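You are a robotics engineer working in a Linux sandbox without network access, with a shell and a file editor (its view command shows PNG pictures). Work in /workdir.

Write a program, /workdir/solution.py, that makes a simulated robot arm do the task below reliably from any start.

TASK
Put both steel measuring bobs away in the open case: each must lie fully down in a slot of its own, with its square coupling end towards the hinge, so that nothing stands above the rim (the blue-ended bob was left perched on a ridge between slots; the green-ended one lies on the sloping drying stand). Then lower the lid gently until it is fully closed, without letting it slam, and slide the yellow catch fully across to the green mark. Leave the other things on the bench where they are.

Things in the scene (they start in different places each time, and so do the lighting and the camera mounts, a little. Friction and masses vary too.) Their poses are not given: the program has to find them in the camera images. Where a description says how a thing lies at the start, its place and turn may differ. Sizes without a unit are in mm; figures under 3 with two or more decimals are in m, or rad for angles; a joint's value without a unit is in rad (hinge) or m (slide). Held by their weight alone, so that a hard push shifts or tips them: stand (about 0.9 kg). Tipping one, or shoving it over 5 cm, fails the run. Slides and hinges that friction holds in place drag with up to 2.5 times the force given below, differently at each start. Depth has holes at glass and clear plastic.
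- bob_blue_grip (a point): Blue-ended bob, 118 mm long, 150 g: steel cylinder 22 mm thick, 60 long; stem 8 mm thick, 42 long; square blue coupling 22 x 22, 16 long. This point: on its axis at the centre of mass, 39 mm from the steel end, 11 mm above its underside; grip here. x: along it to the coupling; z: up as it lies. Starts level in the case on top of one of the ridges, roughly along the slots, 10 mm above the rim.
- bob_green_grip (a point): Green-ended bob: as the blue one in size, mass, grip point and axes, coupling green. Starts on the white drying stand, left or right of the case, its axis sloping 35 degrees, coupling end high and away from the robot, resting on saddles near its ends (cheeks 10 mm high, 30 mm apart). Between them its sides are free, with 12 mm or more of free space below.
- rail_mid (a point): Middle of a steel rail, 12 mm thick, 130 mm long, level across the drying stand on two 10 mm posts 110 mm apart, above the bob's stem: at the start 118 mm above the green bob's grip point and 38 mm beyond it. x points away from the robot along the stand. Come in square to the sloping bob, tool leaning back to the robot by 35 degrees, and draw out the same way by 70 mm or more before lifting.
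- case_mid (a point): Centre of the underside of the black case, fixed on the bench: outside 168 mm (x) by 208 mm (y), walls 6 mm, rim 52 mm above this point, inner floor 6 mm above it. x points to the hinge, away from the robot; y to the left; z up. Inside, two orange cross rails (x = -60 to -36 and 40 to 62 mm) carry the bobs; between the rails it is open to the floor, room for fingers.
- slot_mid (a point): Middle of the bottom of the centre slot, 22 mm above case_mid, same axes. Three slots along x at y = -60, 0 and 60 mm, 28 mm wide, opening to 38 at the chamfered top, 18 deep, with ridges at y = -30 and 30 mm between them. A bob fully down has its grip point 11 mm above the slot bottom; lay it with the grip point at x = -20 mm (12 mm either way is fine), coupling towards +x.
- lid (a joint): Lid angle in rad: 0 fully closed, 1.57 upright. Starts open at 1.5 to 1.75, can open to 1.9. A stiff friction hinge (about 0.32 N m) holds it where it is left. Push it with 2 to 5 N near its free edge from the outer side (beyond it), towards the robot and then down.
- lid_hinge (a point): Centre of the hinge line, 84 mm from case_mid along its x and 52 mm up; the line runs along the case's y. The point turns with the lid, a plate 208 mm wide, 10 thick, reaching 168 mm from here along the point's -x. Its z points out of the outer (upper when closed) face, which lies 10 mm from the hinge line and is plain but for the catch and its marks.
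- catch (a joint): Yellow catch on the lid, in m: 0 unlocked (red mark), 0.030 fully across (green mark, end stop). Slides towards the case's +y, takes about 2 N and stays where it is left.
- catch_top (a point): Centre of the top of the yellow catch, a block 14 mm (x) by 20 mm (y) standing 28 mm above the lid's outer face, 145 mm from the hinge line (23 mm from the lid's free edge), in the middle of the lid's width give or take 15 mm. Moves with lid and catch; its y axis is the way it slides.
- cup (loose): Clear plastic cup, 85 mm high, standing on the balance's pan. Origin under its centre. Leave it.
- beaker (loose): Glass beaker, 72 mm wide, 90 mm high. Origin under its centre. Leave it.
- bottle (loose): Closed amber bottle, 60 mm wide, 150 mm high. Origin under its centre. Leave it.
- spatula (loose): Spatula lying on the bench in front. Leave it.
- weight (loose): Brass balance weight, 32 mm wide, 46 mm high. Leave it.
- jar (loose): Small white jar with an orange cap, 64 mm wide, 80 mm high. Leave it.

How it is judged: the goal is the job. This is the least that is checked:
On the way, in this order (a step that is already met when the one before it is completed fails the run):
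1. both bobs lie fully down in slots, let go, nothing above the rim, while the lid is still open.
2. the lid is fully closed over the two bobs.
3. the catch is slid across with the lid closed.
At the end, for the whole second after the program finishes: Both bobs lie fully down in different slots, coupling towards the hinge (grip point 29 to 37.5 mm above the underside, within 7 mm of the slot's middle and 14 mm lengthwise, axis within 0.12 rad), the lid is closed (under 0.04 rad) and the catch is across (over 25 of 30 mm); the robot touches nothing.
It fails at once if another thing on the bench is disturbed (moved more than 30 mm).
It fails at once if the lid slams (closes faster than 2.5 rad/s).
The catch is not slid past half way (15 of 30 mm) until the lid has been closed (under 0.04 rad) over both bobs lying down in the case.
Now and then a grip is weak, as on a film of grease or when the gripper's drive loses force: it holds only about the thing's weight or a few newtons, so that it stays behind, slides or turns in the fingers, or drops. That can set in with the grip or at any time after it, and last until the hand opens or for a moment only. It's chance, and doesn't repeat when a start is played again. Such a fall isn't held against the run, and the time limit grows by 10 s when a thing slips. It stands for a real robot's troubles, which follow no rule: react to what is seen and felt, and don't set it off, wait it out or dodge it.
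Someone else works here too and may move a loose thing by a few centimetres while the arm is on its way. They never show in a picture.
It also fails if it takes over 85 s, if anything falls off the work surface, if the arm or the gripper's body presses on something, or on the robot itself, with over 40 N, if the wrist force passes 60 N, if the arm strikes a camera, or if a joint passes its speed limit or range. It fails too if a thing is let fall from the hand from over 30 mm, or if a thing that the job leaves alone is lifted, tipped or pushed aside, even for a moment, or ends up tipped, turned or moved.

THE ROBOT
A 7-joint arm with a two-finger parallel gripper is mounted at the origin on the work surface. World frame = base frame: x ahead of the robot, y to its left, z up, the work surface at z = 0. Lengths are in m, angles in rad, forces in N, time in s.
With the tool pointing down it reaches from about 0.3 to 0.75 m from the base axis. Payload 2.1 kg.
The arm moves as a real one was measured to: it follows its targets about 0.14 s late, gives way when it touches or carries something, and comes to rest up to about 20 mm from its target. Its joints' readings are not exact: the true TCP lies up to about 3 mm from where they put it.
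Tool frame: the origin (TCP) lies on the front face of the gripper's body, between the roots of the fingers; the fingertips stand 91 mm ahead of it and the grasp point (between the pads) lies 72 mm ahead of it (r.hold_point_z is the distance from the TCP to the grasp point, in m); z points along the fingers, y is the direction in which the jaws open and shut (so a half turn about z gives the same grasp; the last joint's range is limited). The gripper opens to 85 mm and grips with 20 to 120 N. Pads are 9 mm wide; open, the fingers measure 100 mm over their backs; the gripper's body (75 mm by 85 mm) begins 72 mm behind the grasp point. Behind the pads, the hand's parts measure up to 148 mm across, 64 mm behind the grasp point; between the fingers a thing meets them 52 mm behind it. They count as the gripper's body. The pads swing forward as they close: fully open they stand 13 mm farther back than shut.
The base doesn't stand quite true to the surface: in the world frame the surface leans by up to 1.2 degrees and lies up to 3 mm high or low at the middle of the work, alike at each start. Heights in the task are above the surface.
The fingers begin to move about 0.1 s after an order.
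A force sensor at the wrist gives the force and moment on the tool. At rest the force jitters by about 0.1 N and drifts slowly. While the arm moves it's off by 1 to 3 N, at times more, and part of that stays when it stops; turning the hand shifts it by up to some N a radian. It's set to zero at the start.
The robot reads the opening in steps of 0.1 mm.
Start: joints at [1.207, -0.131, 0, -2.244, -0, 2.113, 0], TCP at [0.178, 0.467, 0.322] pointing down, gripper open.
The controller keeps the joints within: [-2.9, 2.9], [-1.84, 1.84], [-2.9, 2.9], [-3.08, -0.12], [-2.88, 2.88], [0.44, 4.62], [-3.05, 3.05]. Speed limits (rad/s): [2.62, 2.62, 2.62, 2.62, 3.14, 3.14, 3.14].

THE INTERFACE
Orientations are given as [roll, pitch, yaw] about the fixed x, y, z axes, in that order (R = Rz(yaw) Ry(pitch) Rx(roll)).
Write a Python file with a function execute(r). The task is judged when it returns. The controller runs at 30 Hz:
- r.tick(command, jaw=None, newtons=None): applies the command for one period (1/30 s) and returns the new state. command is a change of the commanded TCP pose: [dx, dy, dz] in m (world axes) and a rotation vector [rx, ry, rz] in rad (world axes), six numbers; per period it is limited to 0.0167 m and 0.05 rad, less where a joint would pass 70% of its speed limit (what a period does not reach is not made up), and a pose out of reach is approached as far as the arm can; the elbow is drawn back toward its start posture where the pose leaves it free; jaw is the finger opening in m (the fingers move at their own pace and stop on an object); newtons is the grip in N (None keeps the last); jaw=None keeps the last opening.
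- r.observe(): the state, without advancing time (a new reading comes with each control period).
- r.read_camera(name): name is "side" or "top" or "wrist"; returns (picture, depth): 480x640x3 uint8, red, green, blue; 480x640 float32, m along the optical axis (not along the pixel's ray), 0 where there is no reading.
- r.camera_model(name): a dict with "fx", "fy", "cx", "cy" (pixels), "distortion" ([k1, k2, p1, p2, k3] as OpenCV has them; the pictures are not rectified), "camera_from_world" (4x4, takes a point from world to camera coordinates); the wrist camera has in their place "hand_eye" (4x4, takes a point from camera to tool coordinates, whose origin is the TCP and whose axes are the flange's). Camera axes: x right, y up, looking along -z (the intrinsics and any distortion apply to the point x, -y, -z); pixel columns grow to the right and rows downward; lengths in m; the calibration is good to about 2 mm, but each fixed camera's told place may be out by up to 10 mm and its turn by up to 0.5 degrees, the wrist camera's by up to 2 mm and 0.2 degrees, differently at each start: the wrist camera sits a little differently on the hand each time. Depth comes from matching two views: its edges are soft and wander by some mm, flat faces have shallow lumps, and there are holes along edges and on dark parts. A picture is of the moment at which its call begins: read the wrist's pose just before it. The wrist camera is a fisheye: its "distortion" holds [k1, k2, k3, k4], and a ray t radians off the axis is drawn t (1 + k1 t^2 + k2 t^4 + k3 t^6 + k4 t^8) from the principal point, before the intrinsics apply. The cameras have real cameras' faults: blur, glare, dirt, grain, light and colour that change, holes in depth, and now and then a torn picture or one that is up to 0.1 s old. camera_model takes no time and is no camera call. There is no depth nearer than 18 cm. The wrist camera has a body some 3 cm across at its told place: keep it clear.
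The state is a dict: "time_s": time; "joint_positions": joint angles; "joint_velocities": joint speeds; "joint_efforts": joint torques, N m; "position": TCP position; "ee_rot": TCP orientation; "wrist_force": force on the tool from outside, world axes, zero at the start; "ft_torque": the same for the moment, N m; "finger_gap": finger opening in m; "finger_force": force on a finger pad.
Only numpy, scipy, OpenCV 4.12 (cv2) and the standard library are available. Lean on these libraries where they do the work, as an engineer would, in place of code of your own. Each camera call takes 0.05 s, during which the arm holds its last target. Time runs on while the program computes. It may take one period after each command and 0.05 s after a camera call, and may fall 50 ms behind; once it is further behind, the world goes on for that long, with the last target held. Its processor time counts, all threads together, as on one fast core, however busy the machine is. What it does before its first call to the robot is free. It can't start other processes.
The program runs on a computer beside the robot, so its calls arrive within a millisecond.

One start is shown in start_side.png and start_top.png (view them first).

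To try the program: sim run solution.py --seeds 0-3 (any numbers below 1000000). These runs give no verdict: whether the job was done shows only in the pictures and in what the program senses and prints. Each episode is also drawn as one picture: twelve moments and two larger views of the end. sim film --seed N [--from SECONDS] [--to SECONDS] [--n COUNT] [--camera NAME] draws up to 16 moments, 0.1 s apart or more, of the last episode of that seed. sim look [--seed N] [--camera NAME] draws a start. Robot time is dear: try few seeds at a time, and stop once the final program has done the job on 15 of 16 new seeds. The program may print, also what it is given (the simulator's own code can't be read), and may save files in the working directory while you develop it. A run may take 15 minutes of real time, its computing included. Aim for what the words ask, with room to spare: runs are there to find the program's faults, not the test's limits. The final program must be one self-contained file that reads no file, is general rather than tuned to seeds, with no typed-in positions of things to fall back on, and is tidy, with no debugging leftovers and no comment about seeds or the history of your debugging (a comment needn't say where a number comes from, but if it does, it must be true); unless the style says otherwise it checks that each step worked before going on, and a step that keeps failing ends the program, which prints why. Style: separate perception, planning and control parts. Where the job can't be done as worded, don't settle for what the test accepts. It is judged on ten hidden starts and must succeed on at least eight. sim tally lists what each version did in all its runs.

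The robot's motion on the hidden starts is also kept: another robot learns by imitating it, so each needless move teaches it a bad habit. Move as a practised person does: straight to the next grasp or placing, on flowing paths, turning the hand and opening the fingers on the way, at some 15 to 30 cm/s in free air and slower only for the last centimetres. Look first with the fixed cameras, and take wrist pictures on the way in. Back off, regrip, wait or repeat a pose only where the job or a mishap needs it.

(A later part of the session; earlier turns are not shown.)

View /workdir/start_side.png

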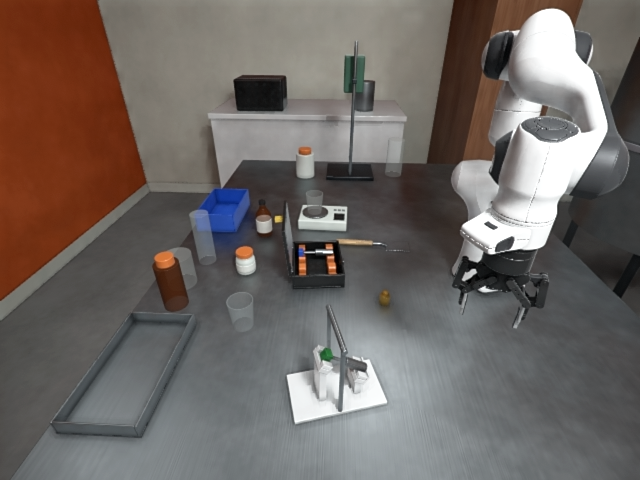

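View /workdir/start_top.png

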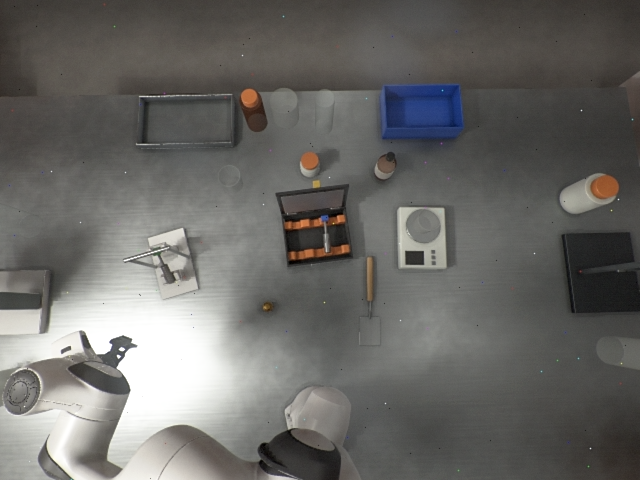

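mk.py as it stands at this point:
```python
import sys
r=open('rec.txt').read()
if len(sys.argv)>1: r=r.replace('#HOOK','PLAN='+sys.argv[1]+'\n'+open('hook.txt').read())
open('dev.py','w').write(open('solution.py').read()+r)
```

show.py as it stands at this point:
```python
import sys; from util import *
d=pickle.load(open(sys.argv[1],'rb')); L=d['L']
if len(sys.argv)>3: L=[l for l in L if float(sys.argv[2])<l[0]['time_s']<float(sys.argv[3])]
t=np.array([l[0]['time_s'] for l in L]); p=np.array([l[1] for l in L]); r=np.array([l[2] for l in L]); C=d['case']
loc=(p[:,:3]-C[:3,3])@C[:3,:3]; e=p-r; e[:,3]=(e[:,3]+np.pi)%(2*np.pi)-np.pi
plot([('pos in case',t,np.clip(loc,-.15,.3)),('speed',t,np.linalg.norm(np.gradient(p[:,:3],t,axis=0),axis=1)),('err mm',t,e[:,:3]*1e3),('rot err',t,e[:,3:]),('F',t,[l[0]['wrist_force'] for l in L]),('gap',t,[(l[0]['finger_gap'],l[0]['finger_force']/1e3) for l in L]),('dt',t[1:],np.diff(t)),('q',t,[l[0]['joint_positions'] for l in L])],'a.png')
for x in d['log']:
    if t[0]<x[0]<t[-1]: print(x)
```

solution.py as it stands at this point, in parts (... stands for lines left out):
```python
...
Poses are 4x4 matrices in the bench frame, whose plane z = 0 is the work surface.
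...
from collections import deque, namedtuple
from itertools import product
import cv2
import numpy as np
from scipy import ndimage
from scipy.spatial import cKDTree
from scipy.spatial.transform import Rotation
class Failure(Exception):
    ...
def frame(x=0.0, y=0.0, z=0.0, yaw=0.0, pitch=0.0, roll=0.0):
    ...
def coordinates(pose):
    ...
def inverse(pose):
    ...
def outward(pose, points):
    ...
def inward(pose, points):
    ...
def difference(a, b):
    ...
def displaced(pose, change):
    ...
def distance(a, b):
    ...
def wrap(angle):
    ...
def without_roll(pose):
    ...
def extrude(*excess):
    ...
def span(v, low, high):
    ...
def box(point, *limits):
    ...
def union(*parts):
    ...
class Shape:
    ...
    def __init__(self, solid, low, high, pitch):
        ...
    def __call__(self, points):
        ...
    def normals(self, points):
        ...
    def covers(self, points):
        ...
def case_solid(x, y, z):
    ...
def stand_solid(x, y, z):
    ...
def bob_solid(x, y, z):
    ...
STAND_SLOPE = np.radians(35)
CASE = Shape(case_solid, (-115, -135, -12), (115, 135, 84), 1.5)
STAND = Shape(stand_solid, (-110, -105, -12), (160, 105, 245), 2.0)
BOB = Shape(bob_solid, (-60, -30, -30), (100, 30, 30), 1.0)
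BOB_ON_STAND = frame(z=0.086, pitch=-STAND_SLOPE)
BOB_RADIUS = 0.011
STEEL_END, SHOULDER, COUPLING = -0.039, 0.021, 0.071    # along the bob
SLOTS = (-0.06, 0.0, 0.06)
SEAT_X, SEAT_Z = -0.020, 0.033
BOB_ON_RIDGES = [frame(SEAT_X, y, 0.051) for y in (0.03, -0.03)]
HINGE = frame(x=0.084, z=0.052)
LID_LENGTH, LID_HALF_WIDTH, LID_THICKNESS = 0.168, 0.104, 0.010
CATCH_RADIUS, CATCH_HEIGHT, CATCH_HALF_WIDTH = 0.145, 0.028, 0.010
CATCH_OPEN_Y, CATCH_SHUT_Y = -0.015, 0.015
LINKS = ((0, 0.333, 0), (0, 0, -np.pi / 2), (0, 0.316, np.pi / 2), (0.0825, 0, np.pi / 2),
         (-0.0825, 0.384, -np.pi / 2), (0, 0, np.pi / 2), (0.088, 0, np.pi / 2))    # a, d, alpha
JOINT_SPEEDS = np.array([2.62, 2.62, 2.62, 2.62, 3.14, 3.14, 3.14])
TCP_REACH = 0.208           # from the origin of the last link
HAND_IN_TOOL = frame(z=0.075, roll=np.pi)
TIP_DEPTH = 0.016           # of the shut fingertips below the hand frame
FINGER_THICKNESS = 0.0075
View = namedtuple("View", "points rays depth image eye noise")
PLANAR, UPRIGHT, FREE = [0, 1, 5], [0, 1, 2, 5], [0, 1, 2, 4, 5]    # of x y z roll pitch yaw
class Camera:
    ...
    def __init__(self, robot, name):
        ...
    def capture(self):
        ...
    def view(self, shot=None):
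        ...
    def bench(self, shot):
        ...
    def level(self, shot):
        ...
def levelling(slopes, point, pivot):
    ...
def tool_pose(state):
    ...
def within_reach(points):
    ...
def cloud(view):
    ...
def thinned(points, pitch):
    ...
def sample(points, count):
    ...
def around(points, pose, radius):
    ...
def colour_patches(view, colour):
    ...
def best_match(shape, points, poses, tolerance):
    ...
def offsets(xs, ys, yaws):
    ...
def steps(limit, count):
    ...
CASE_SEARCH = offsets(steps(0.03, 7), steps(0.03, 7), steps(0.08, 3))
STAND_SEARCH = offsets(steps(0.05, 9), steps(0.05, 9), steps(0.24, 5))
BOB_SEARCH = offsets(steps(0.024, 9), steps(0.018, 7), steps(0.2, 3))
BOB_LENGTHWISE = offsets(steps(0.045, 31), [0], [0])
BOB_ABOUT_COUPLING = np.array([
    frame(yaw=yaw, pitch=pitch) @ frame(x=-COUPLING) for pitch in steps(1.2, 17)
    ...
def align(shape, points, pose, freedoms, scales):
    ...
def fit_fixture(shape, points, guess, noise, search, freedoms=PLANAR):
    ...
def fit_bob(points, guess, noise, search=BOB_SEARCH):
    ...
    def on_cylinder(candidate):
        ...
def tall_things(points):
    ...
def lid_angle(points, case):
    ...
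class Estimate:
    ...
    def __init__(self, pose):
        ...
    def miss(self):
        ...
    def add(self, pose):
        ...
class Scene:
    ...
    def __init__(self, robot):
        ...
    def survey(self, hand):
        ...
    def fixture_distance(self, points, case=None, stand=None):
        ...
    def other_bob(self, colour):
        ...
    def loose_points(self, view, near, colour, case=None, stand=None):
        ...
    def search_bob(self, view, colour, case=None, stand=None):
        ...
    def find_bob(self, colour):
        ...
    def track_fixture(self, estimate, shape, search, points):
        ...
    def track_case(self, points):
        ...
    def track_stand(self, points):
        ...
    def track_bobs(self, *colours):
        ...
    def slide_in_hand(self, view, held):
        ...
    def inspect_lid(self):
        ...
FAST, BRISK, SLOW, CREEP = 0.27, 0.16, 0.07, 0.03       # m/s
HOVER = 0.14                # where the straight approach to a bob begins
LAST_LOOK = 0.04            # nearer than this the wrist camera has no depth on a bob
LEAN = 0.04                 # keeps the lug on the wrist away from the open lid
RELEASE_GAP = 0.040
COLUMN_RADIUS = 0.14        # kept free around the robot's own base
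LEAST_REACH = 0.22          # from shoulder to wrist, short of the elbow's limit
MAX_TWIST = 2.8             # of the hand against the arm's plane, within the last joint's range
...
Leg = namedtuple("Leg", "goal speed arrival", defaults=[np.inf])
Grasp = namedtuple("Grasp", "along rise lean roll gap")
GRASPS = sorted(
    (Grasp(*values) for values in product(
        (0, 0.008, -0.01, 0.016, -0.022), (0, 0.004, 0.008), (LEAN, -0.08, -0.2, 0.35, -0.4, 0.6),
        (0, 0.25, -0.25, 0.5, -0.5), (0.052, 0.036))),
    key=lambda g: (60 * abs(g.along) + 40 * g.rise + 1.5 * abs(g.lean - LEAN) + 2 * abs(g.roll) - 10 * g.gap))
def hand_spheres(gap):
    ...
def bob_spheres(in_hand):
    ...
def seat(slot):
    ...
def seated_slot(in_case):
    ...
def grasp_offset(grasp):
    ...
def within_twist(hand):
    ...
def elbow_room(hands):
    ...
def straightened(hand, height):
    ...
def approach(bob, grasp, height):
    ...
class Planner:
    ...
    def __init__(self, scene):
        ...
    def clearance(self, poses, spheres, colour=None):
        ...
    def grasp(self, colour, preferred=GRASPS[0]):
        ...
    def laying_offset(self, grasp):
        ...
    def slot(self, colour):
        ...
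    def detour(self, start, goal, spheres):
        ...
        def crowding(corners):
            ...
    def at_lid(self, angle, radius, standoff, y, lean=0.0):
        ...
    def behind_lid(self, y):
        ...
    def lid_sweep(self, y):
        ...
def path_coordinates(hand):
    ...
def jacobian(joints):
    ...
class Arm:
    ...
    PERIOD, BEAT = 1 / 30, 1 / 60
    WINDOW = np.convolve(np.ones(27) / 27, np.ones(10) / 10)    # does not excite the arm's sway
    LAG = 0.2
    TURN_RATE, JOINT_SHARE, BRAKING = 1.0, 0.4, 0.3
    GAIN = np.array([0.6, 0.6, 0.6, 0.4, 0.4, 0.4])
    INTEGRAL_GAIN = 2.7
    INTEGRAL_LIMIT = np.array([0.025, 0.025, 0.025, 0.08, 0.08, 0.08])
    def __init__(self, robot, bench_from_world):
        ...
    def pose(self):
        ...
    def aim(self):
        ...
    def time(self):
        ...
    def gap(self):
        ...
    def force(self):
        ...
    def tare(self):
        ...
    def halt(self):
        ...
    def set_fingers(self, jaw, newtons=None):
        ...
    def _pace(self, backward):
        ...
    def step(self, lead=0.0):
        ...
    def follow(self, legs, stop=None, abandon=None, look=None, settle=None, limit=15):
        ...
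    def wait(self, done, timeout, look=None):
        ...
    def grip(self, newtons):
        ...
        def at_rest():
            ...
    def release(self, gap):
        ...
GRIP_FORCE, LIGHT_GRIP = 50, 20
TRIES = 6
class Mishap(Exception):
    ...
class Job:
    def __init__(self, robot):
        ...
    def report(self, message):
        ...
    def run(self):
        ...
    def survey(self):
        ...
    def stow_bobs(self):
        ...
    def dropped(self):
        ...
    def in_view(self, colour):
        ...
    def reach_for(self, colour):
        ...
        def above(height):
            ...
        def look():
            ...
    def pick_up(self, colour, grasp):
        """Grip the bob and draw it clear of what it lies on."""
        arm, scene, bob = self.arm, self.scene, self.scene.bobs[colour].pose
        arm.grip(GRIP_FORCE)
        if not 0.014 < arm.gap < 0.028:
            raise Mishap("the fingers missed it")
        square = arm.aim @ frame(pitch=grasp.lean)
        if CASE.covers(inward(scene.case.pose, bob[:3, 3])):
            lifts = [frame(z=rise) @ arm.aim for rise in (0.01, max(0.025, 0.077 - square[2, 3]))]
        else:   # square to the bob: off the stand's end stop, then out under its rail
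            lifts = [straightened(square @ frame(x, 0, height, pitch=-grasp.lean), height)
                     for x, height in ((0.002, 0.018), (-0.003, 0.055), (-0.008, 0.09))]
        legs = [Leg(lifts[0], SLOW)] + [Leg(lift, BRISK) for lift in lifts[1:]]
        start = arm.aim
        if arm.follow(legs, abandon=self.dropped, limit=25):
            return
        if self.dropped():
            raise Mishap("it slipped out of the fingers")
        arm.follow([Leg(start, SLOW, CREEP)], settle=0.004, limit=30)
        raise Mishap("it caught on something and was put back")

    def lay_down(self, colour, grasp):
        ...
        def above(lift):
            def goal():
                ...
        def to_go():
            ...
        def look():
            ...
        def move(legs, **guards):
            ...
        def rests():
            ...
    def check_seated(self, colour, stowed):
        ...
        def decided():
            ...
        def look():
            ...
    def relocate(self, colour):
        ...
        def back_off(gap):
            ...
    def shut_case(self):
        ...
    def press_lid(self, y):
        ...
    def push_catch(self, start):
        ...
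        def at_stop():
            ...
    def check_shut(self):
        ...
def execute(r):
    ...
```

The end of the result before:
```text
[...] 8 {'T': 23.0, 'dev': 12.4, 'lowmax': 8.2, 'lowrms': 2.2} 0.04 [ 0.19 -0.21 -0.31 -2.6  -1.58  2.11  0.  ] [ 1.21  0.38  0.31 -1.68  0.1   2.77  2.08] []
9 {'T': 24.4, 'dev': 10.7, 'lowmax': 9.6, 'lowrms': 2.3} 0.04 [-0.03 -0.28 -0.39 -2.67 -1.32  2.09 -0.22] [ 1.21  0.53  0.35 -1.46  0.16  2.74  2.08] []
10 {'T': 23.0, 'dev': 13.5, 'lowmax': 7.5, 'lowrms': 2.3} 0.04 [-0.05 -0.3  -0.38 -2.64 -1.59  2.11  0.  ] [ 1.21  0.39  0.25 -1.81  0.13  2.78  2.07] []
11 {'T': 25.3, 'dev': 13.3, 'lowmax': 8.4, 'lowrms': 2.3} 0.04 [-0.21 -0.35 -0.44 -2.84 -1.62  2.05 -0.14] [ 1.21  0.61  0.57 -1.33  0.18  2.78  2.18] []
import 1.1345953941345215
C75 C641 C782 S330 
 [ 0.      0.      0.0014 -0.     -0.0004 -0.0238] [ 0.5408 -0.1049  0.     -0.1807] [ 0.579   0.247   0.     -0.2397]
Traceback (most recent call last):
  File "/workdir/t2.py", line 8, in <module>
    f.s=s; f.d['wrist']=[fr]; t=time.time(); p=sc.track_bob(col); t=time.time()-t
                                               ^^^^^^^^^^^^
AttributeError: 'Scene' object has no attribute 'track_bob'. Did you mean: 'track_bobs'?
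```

```bash
cd /workdir; cat > clr.py <<'E'
import sys,pickle,glob,numpy as np,solution as S
def analyse(d):
    sc=S.Scene.__new__(S.Scene); sc.case=S.Estimate(d['case']); sc.stand=S.Estimate(d['stand']); sc.lid=d['lid']; sc.floor=0
    L=d['L']; held=[(l[0]['finger_force']>15 or 'off' in d) and .015<l[0]['finger_gap']<.0225 for l in L]; out={}
    def note(k,v,t):
        if v<out.get(k,(9,))[0]: out[k]=(v,t)
    rel=None; home=d['stand']@S.BOB_ON_STAND; pushing=False
    for l,h in zip(L,held):
        H=S.frame(*l[1]); t=l[0]['time_s']; sp=S.hand_spheres(l[0]['finger_gap']); c=S.outward(H,sp[:,:3]); loc=S.inward(d['case'],H[:3,3])
        if l[0]['finger_gap']<.002 and loc[0]>.09 and loc[2]<.235 and t>15: break
        lid=S.box(S.inward(d['case']@S.HINGE@S.frame(pitch=d['lid']),c).T,(-.168,0),(-.104,.104),(0,.01))-sp[:,3]
        note('hand-lid',lid.min(),t); note('hand-stand',(S.STAND(S.inward(d['stand'],c))-sp[:,3]).min(),t); note('hand-case',(S.CASE(S.inward(d['case'],c))-sp[:,3]).min(),t)
        if h and rel is None and S.distance(H,home)<.015: rel=S.inverse(H)@home
        if not h: rel=None
        if rel is not None and S.distance(H,home)>.03:
            P=S.outward(H@rel,np.array([(x,y,z) for x in(-.039,.02,.063,.079) for y in(-.011,.011) for z in(-.011,0,.011)]))
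            note('bob-stand',S.STAND(S.inward(d['stand'],P)).min(),t)
            if H[2,3]>.07: note('bob-case',S.CASE(S.inward(d['case'],P)).min(),t)
    return ' '.join('%s %.0f@%.1f'%(k,v*1e3,t) for k,(v,t) in out.items())
for f in sys.argv[1:]: print(f[5:],analyse(pickle.load(open(f,'rb'))))
E
sed -i "s/L=r.L,case=/off=1,stand=sc.stand.pose,lid=sc.lid,L=r.L,case=/" off.py; OMP_NUM_THREADS=1 python off.py near >/dev/null; python clr.py data/off?.pkl data/off1?.pkl data/run_2*
```

```text
off0.pkl hand-lid 20@18.2 hand-stand 10@10.2 hand-case 5@15.9 bob-stand 18@11.6 bob-case 18@14.9
off1.pkl hand-lid 20@18.3 hand-stand 10@10.2 hand-case 4@16.2 bob-stand 13@11.8 bob-case 18@15.1
off2.pkl hand-lid 10@15.2 hand-stand 9@10.2 hand-case 4@15.8 bob-stand 13@11.9 bob-case 16@14.7
off3.pkl hand-lid 10@14.4 hand-stand 6@10.1 hand-case 3@14.8 bob-stand 18@11.5 bob-case 16@13.7
off4.pkl hand-lid 19@17.5 hand-stand 10@9.8 hand-case 4@15.7 bob-stand 19@11.2 bob-case 17@14.5
off5.pkl hand-lid 19@17.5 hand-stand 9@9.8 hand-case 4@15.7 bob-stand 14@11.4 bob-case 18@14.6
off6.pkl hand-lid 11@14.7 hand-stand 9@10.0 hand-case 3@15.3 bob-stand 14@11.5 bob-case 16@14.2
off7.pkl hand-lid 10@14.0 hand-stand 5@9.7 hand-case 4@14.5 bob-stand 17@11.2 bob-case 16@13.3
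off8.pkl hand-lid 20@17.9 hand-stand 11@11.0 hand-case 4@15.9 bob-stand 9@12.4 bob-case 18@14.7
off9.pkl hand-lid 11@15.0 hand-stand 8@10.5 hand-case 4@15.5 bob-stand 13@12.7 bob-case 18@14.4
off10.pkl hand-lid 10@15.2 hand-stand 6@10.3 hand-case 3@15.6 bob-stand 15@12.8 bob-case 17@14.5
off11.pkl hand-lid 10@15.2 hand-stand 4@10.2 hand-case 4@15.3 bob-stand 10@12.3 bob-case 17@14.1
off12.pkl hand-lid 19@17.4 hand-stand 11@10.6 hand-case 4@15.6 bob-stand 8@12.2 bob-case 17@14.5
off13.pkl hand-lid 11@14.3 hand-stand 6@10.9 hand-case 4@14.9 bob-stand 14@12.0 bob-case 18@13.7
off14.pkl hand-lid 10@14.7 hand-stand 8@10.0 hand-case 3@15.1 bob-stand 14@12.4 bob-case 17@13.9
off15.pkl hand-lid 10@14.8 hand-stand 7@9.9 hand-case 4@14.8 bob-stand 11@11.8 bob-case 17@13.6
run_20179578.pkl hand-lid 19@23.9 hand-stand 12@11.4 hand-case 1@19.0 bob-stand 18@12.8 bob-case 48@14.8
run_20180529.pkl hand-lid 19@23.1 hand-stand 8@10.7 hand-case 2@17.7 bob-stand 6@12.9 bob-case 93@13.2
run_20184587.pkl hand-lid 19@24.2 hand-stand 10@11.6 hand-case 3@18.6 bob-stand 8@13.8 bob-case 55@14.9
run_20185095.pkl hand-lid 19@24.8 hand-stand 11@11.1 hand-case 5@23.1
run_20309609.pkl hand-lid 18@17.6 hand-stand 12@10.6 hand-case 3@15.7 bob-stand 17@12.3 bob-case 14@14.3
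run_20309915.pkl hand-lid 18@16.9 hand-stand 12@11.2 hand-case 3@14.8 bob-stand 10@11.9 bob-case 14@13.5
run_20313247.pkl hand-lid 19@17.4 hand-stand 12@10.6 hand-case 3@15.5 bob-stand 17@12.3 bob-case 66@13.1
run_20368410.pkl hand-lid 19@32.2 hand-stand 8@11.8 hand-case -2@16.3 bob-stand 18@13.2 bob-case 311@13.2
run_20774456.pkl hand-lid 19@17.9 hand-stand 11@10.8 hand-case 3@15.7
run_20783011.pkl hand-lid 19@18.5 hand-stand 12@10.7 hand-case 4@16.6 bob-stand 19@12.4 bob-case 248@12.4
run_20791528.pkl hand-lid 18@22.4 hand-stand 8@10.2 hand-case 2@20.0 bob-stand 14@12.4 bob-case 65@13.1
run_20797256.pkl hand-lid 8@15.0 hand-stand 6@10.6 hand-case 3@17.8 bob-stand 15@12.2 bob-case 50@13.9
```

```bash
cd /workdir; sed -i 's/((0.002, 0.018), (-0.003, 0.055), (-0.008, 0.09))/((0.002, 0.018), (-0.009, 0.055), (-0.016, 0.09))/' solution.py; python mk.py; sim run dev.py --seeds 16-16; python mk.py "[(2,.6,1.3,.026,.026,.35)]"; sim run dev.py --seeds 18-21; python clr.py $(ls data/run_2* | tail -5)
```

```text
seed 16: ran (25.3 s, 0.27 s of it while the program computed)
  peaks (forces smoothed over 0.04 s; joint_speed as a share of its limit): {'wrist_N': 15.81, 'joint_speed': 0.54}
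  printed:
      7.6 s  blue bob: it lies in its slot
       grasp (0, 0, -0.2, 0, 0.052) [-0.198  0.17   0.084  0.301 -0.611]
       grasp (0, 0, -0.2, 0, 0.052) [-0.191  0.174  0.085  0.289 -0.614]
     16.4 s  green bob: it lies in its slot
     21.0 s  the lid is down
     23.8 s  done: lid at 0.008 rad, catch 32 mm across
    data/run_21116739.pkl case [ 0.534  0.059  0.001 -0.065] stand [0.354 0.244 0.002 0.236]
seed 16 drawn, picture: /workdir/pics/film_33_16.png
1 run
seed 18: ran (34.96 s, 0.54 s of it while the program computed)
  peaks (forces smoothed over 0.04 s; joint_speed as a share of its limit): {'wrist_N': 21.39, 'joint_speed': 0.37}
  printed:
    inject (2, 0.9665517674550008, 0.026, 0.35)
      7.2 s  blue bob: it lies in its slot
     12.2 s  green bob: it slipped out of the fingers
       find green True [-0.166  0.292  0.009 -2.895  0.   ]
       grasp (0, 0.008, 0.04, 0, 0.052) [-0.166  0.292  0.009 -2.895  0.   ]
       grasp (0, 0.008, 0.04, 0, 0.052) [-0.168  0.291  0.009 -2.902  0.   ]
     25.9 s  green bob: it lies in its slot
     30.2 s  the lid is down
     33.2 s  done: lid at 0.005 rad, catch 33 mm across
    data/run_21263477.pkl case [ 0.499  0.068  0.003 -0.183] stand [ 0.553  0.401  0.002 -0.095]
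seed 19: ran (33.07 s, 1.95 s of it while the program computed)
  peaks (forces smoothed over 0.04 s; joint_speed as a share of its limit): {'wrist_N': 17.37, 'joint_speed': 0.48}
  printed:
    inject (2, 0.902786599307399, 0.026, 0.35)
      7.0 s  blue bob: it lies in its slot
     12.9 s  green bob: it slipped out of the fingers
       find green True [-0.18  -0.484  0.022 -1.536 -0.003]
       grasp (0.016, 0.008, -0.2, 0, 0.036) [-0.18  -0.484  0.022 -1.536 -0.003]
       grasp (0.016, 0.008, -0.2, 0, 0.036) [-0.181 -0.485  0.022 -1.536 -0.003]
     24.4 s  green bob: it lies in its slot
     28.6 s  the lid is down
     31.5 s  done: lid at 0.004 rad, catch 32 mm across
    data/run_21258273.pkl case [ 0.546  0.145  0.002 -0.195] stand [ 0.33  -0.296  0.003 -0.291]
seed 20: ran (29.8 s, 0.4 s of it while the program computed)
  peaks (forces smoothed over 0.04 s; joint_speed as a share of its limit): {'wrist_N': 18.22, 'joint_speed': 0.41}
  printed:
    inject (2, 1.0891670967042857, 0.026, 0.35)
      7.1 s  blue bob: it lies in its slot
     12.5 s  green bob: it slipped out of the fingers
       find green True [-0.146  0.249  0.011 -0.176 -0.01 ]
       grasp (0, 0.008, 0.04, 0, 0.052) [-0.146  0.249  0.011 -0.176 -0.01 ]
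       grasp (0, 0.008, 0.04, 0, 0.052) [-0.146  0.249  0.011 -0.176 -0.007]
     20.9 s  green bob: it lies in its slot
     25.3 s  the lid is down
     28.2 s  done: lid at 0.006 rad, catch 31 mm across
    data/run_21231809.pkl case [0.478 0.097 0.    0.012] stand [0.411 0.444 0.001 0.134]
seed 21: ran (32.22 s, 0.42 s of it while the program computed)
  peaks (forces smoothed over 0.04 s; joint_speed as a share of its limit): {'wrist_N': 17.75, 'joint_speed': 0.51}
  printed:
    inject (2, 0.9874185607522104, 0.026, 0.35)
      7.5 s  blue bob: it lies in its slot
     13.4 s  green bob: it slipped out of the fingers
       find green True [-0.156 -0.449  0.033  0.184 -0.651]
     23.5 s  green bob: it lies in its slot
     27.6 s  the lid is down
     30.6 s  done: lid at 0.005 rad, catch 32 mm across
    data/run_21242779.pkl case [ 0.561  0.049  0.003 -0.179] stand [ 0.409 -0.365  0.004 -0.116]
seed 18 drawn, picture: /workdir/pics/film_37_18.png
seed 19 drawn, picture: /workdir/pics/film_37_19.png
seed 20 drawn, picture: /workdir/pics/film_37_20.png
seed 21 drawn, picture: /workdir/pics/film_37_21.png
4 run
run_21116739.pkl hand-lid 13@16.2 hand-stand 8@10.5 hand-case 3@16.1 bob-stand 14@12.1 bob-case 18@14.7
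run_21231809.pkl hand-lid 18@22.5 hand-stand 10@10.4 hand-case 7@4.2 bob-stand 22@11.8 bob-case 247@12.0
run_21242779.pkl hand-lid 18@24.9 hand-stand 10@11.3 hand-case 2@23.0 bob-stand 20@12.9 bob-case 341@12.7
run_21258273.pkl hand-lid 14@23.9 hand-stand -5@19.9 hand-case 7@6.0
run_21263477.pkl hand-lid 18@27.4 hand-stand 11@10.1 hand-case 7@6.2 bob-stand 17@11.6 bob-case 236@11.6
```

```bash
cd /workdir; sim tally | tail -4; python show.py data/run_21258273.pkl 13 24 | head -20; sim film --seed 19 --from 17.5 --to 22 --n 12 --camera wrist; python - <<'E'
import pickle,numpy as np,solution as S
d=pickle.load(open('data/run_21258273.pkl','rb'))
for l in d['L'][::4]:
    t=l[0]['time_s']
    if 17<t<22:
        H=S.frame(*l[1]); sp=S.hand_spheres(l[0]['finger_gap']); g=S.STAND(S.inward(d['stand'],S.outward(H,sp[:,:3])))-sp[:,3]
        print(round(t,1),S.coordinates(S.inverse(d['stand'])@H).round(3),round(g.min()*1e3),sp[g.argmin()],l[0]['wrist_force'].round(1))
E
```

```text
version 7, dev.py: 4 runs, on seeds 14-17; peak wrist force 19 N, highest fall 52 mm, largest shift of a thing to be left alone 1 mm
version 8, dev.py: 1 runs, on seeds 16; peak wrist force 16 N, highest fall 0 mm, largest shift of a thing to be left alone 1 mm
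version 9, dev.py: 4 runs, on seeds 18-21; peak wrist force 21 N, highest fall 61 mm, largest shift of a thing to be left alone 11 mm
The program as it stands hasn't run.
(15.26, 'green', [-0.1802, -0.4845, 0.0219, -1.5366, -0.0026], False)
(15.47, 'green', [-0.1802, -0.4846, 0.0219, -1.5355, -0.004], True)
(15.69, 'green', [-0.1802, -0.4842, 0.0219, -1.5341, -0.0042], True)
(15.91, 'green', [-0.1803, -0.4844, 0.022, -1.536, -0.0027], True)
(16.12, 'green', [-0.1802, -0.4844, 0.0218, -1.5316, -0.0039], True)
(16.34, 'green', [-0.1804, -0.4847, 0.0218, -1.5383, -0.0032], True)
(16.56, 'green', [-0.1803, -0.4848, 0.0218, -1.5422, -0.0007], True)
(16.77, 'green', [-0.1804, -0.4852, 0.0218, -1.5386, -0.004], True)
(16.99, 'green', [-0.1806, -0.4852, 0.0219, -1.5366, -0.0021], True)
(17.21, 'green', [-0.1808, -0.4857, 0.0218, -1.5323, -0.0042], True)
(17.43, 'green', [-0.1811, -0.4852, 0.0218, -1.5328, -0.0083], True)
(17.64, 'green', [-0.1814, -0.4856, 0.0217, -1.5298, -0.0041], True)
(17.86, 'green', [-0.1816, -0.4867, 0.0218, -1.5309, -0.0057], True)
(20.23, 'slide', np.float64(-0.0027479119924550335))
(20.44, 'slide', np.float64(-0.0027479119924550613))
(20.66, 'slide', np.float64(-0.0027479119924550474))
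(20.88, 'slide', np.float64(-0.002747911992455089))
(21.09, 'slide', np.float64(-0.0027479119924550058))
(21.31, 'slide', np.float64(-0.002747911992454985))
(21.52, 'slide', np.float64(-0.002747911992454971))
picture: /workdir/pics/part_2_19.png
17.1 [-0.05  -0.053  0.163 -1.335  0.16  -0.003] 32 [0.    0.052 0.088 0.02 ] [-1.2 -2.5 -0.4]
17.3 [-0.049 -0.055  0.145 -1.411  0.194 -0.012] 16 [0.    0.052 0.088 0.02 ] [-1.  -2.6 -0.9]
17.4 [-0.046 -0.054  0.129 -1.434  0.199 -0.013] 5 [0.    0.052 0.088 0.02 ] [-2.1 -1.6 -1. ]
17.6 [-0.046 -0.048  0.101 -1.454  0.198 -0.017] 2 [0.    0.052 0.108 0.02 ] [-0.2 -1.9 -3.8]
17.8 [-0.048 -0.042  0.077 -1.453  0.198 -0.016] 6 [ 0.        0.021978 -0.011     0.0045  ] [-0.2 -0.8 -0.7]
18.0 [-0.049 -0.04   0.061 -1.448  0.198 -0.009] 4 [ 0.        0.021978 -0.011     0.0045  ] [-1.3 -1.7  0.2]
18.1 [-0.049 -0.038  0.05  -1.445  0.197 -0.007] 3 [ 0.        0.021978 -0.005     0.0045  ] [-0.5 -2.9 -0.2]
18.2 [-0.049 -0.038  0.042 -1.443  0.192 -0.003] 4 [0.       0.021978 0.001    0.0045  ] [-1.2 -3.   0.2]
18.4 [-0.05  -0.037  0.036 -1.441  0.192 -0.003] 4 [0.       0.023978 0.026    0.008   ] [-0.6 -2.7  0.1]
18.5 [-0.05  -0.037  0.032 -1.439  0.192 -0.003] 3 [0.       0.023978 0.026    0.008   ] [-1.  -3.4  0.6]
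18.6 [-0.05  -0.036  0.03  -1.438  0.193 -0.002] 3 [0.       0.023978 0.026    0.008   ] [-1.2 -3.2  0.6]
18.8 [-5.000e-02 -3.600e-02  3.000e-02 -1.438e+00  1.940e-01 -1.000e-03] 2 [0.       0.023978 0.026    0.008   ] [-1.5 -2.8  0.5]
18.9 [-5.100e-02 -3.400e-02  2.900e-02 -1.436e+00  1.970e-01 -1.000e-03] 2 [0.       0.015191 0.026    0.008   ] [-2.6 -1.1 11.7]
19.0 [-5.000e-02 -3.300e-02  2.900e-02 -1.434e+00  1.970e-01  1.000e-03] 1 [0.       0.015191 0.026    0.008   ] [-0.8 -1.3  4.9]
19.2 [-0.05  -0.033  0.029 -1.435  0.198  0.002] 1 [0.       0.016302 0.026    0.008   ] [-0.5 -2.  -1.2]
19.3 [-0.05  -0.033  0.029 -1.436  0.199  0.003] 1 [0.       0.016302 0.026    0.008   ] [-0.4 -1.2  0.9]
19.4 [-0.05  -0.033  0.029 -1.437  0.2    0.004] 1 [0.       0.016302 0.026    0.008   ] [-1.  -1.1 -1.4]
19.6 [-0.05  -0.034  0.031 -1.432  0.197  0.005] 2 [0.       0.016302 0.026    0.008   ] [ 0.2 -1.  -2.8]
19.7 [-0.05  -0.034  0.04  -1.426  0.196  0.002] 2 [0.        0.0150395 0.026     0.008    ] [ 0.8 -3.  -4.7]
19.9 [-0.048 -0.03   0.069 -1.427  0.2    0.003] -4 [ 0.         0.0130395 -0.005      0.0045   ] [ 0.4 -3.4 -1.9]
20.1 [-0.047 -0.017  0.1   -1.401  0.198  0.01 ] 5 [0.    0.052 0.108 0.02 ] [-0.6 -3.  -2.4]
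20.3 [-0.051  0.009  0.114 -1.331  0.188  0.007] 10 [0.    0.052 0.088 0.02 ] [-0.1 -1.9 -2.3]
20.4 [-0.052  0.038  0.116 -1.252  0.179 -0.   ] 9 [0.    0.052 0.088 0.02 ] [-2.1 -0.4  0.5]
20.6 [-0.046  0.089  0.117 -1.102  0.166 -0.009] 22 [0.    0.052 0.088 0.02 ] [-2.9  0.3 -4.1]
20.8 [-0.034  0.135  0.118 -0.935  0.144 -0.007] 50 [0.    0.    0.14  0.046] [-1.4 -1.9 -3.2]
20.9 [-0.022  0.179  0.119 -0.771  0.114 -0.003] 88 [0.    0.    0.14  0.046] [-0.8 -2.  -2.2]
21.1 [-0.006  0.222  0.123 -0.607  0.086 -0.004] 114 [ 0.062 -0.038  0.196  0.019] [ 1.8 -0.9 -0.1]
21.3 [ 0.009  0.254  0.123 -0.494  0.073 -0.004] 135 [ 0.038 -0.062  0.196  0.019] [-0.6 -0.8 -2.5]
21.4 [ 0.029  0.299  0.118 -0.337  0.065 -0.006] 166 [ 0.    -0.052  0.088  0.02 ] [-1.  -2.7 -3.6]
21.6 [ 0.047  0.342  0.115 -0.19   0.054 -0.004] 205 [ 0.    -0.052  0.088  0.02 ] [ 2.5 -1.9 -1.7]
21.8 [ 0.063  0.377  0.115 -0.068  0.038 -0.001] 244 [ 0.    -0.052  0.088  0.02 ] [-0.  -1.2 -1.7]
22.0 [0.073 0.401 0.114 0.018 0.027 0.001] 276 [ 0.    -0.052  0.088  0.02 ] [ 1.4 -1.7 -0.5]
```

```bash
cd /workdir; cat > t4.py <<'E'
import sys,pickle,cv2,numpy as np,solution as S
for f in sys.argv[1:]:
    d=pickle.load(open(f,'rb'))
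    class R:
        def camera_model(s,n): return d['m'][n]
    cam=S.Camera(R(),'wrist'); cam.correction=d['B']; out=[]
    for n,st,a,b in d['F']:
        if n!='wrist': continue
        H=d['B']@S.tool_pose(st)
        if S.distance(H,d['stand']@S.frame(-.1,0,.2))>.17: continue
        v=cam.view((S.tool_pose(st)@cam.mount,cv2.imdecode(a,1)[::2,::2],cv2.imdecode(b,-1)[::2,::2]/1e4))
        p,k=S.fit_fixture(S.STAND,S.cloud(v),d['stand'],.0015,S.STAND_SEARCH,S.UPRIGHT); c=S.coordinates(S.inverse(d['stand'])@p)
        if k>200: out.append('%.1f:(%.0f,%.0f,%.2f)'%(st['time_s'],c[0]*1e3,c[1]*1e3,c[3]))
    print(f,*out[::2])
E
python t4.py $(ls data/run_2* | tail -5)
```

View /workdir/pics/part_2_19.png

```text
data/run_21116739.pkl 9.1:(1,1,0.00) 9.5:(1,1,-0.00) 9.9:(-1,-0,0.00) 12.4:(-2,1,-0.00) 12.9:(-2,2,-0.01) 13.3:(-1,1,-0.01)
data/run_21231809.pkl 8.7:(-0,-0,0.01) 9.2:(-1,-1,0.00) 9.6:(-2,-1,-0.00) 11.7:(-3,-0,0.00) 12.1:(-4,1,-0.02) 14.4:(-2,0,-0.02) 14.9:(-1,0,-0.00) 15.3:(0,0,0.00) 17.8:(-1,0,0.00)
data/run_21242779.pkl 9.4:(1,2,0.04) 9.8:(1,1,0.02) 10.3:(-0,0,0.02) 10.7:(-1,0,0.01) 13.0:(1,0,0.02) 15.5:(1,-1,-0.03) 20.1:(1,1,0.01)
data/run_21258273.pkl 8.9:(-0,2,-0.00) 9.4:(-1,1,-0.01) 9.8:(-1,-0,-0.00) 12.6:(-1,-0,0.01) 15.3:(0,2,-0.01) 15.7:(1,2,0.01) 16.1:(-0,2,0.00) 16.6:(-0,2,0.00) 17.0:(1,1,0.00) 17.4:(1,0,0.00) 17.9:(-1,-0,0.00) 20.2:(2,7,-0.05)
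data/run_21263477.pkl 8.6:(-0,1,-0.01) 9.0:(-0,1,0.00) 9.5:(-2,0,0.00) 11.7:(-2,1,-0.00) 12.1:(-2,1,-0.01) 15.9:(-2,1,0.02) 16.3:(-2,1,0.00) 16.7:(-2,1,0.01) 17.2:(0,0,-0.00) 20.8:(-0,-0,0.01) 21.2:(-1,0,0.00) 21.6:(-2,-1,0.02)
```

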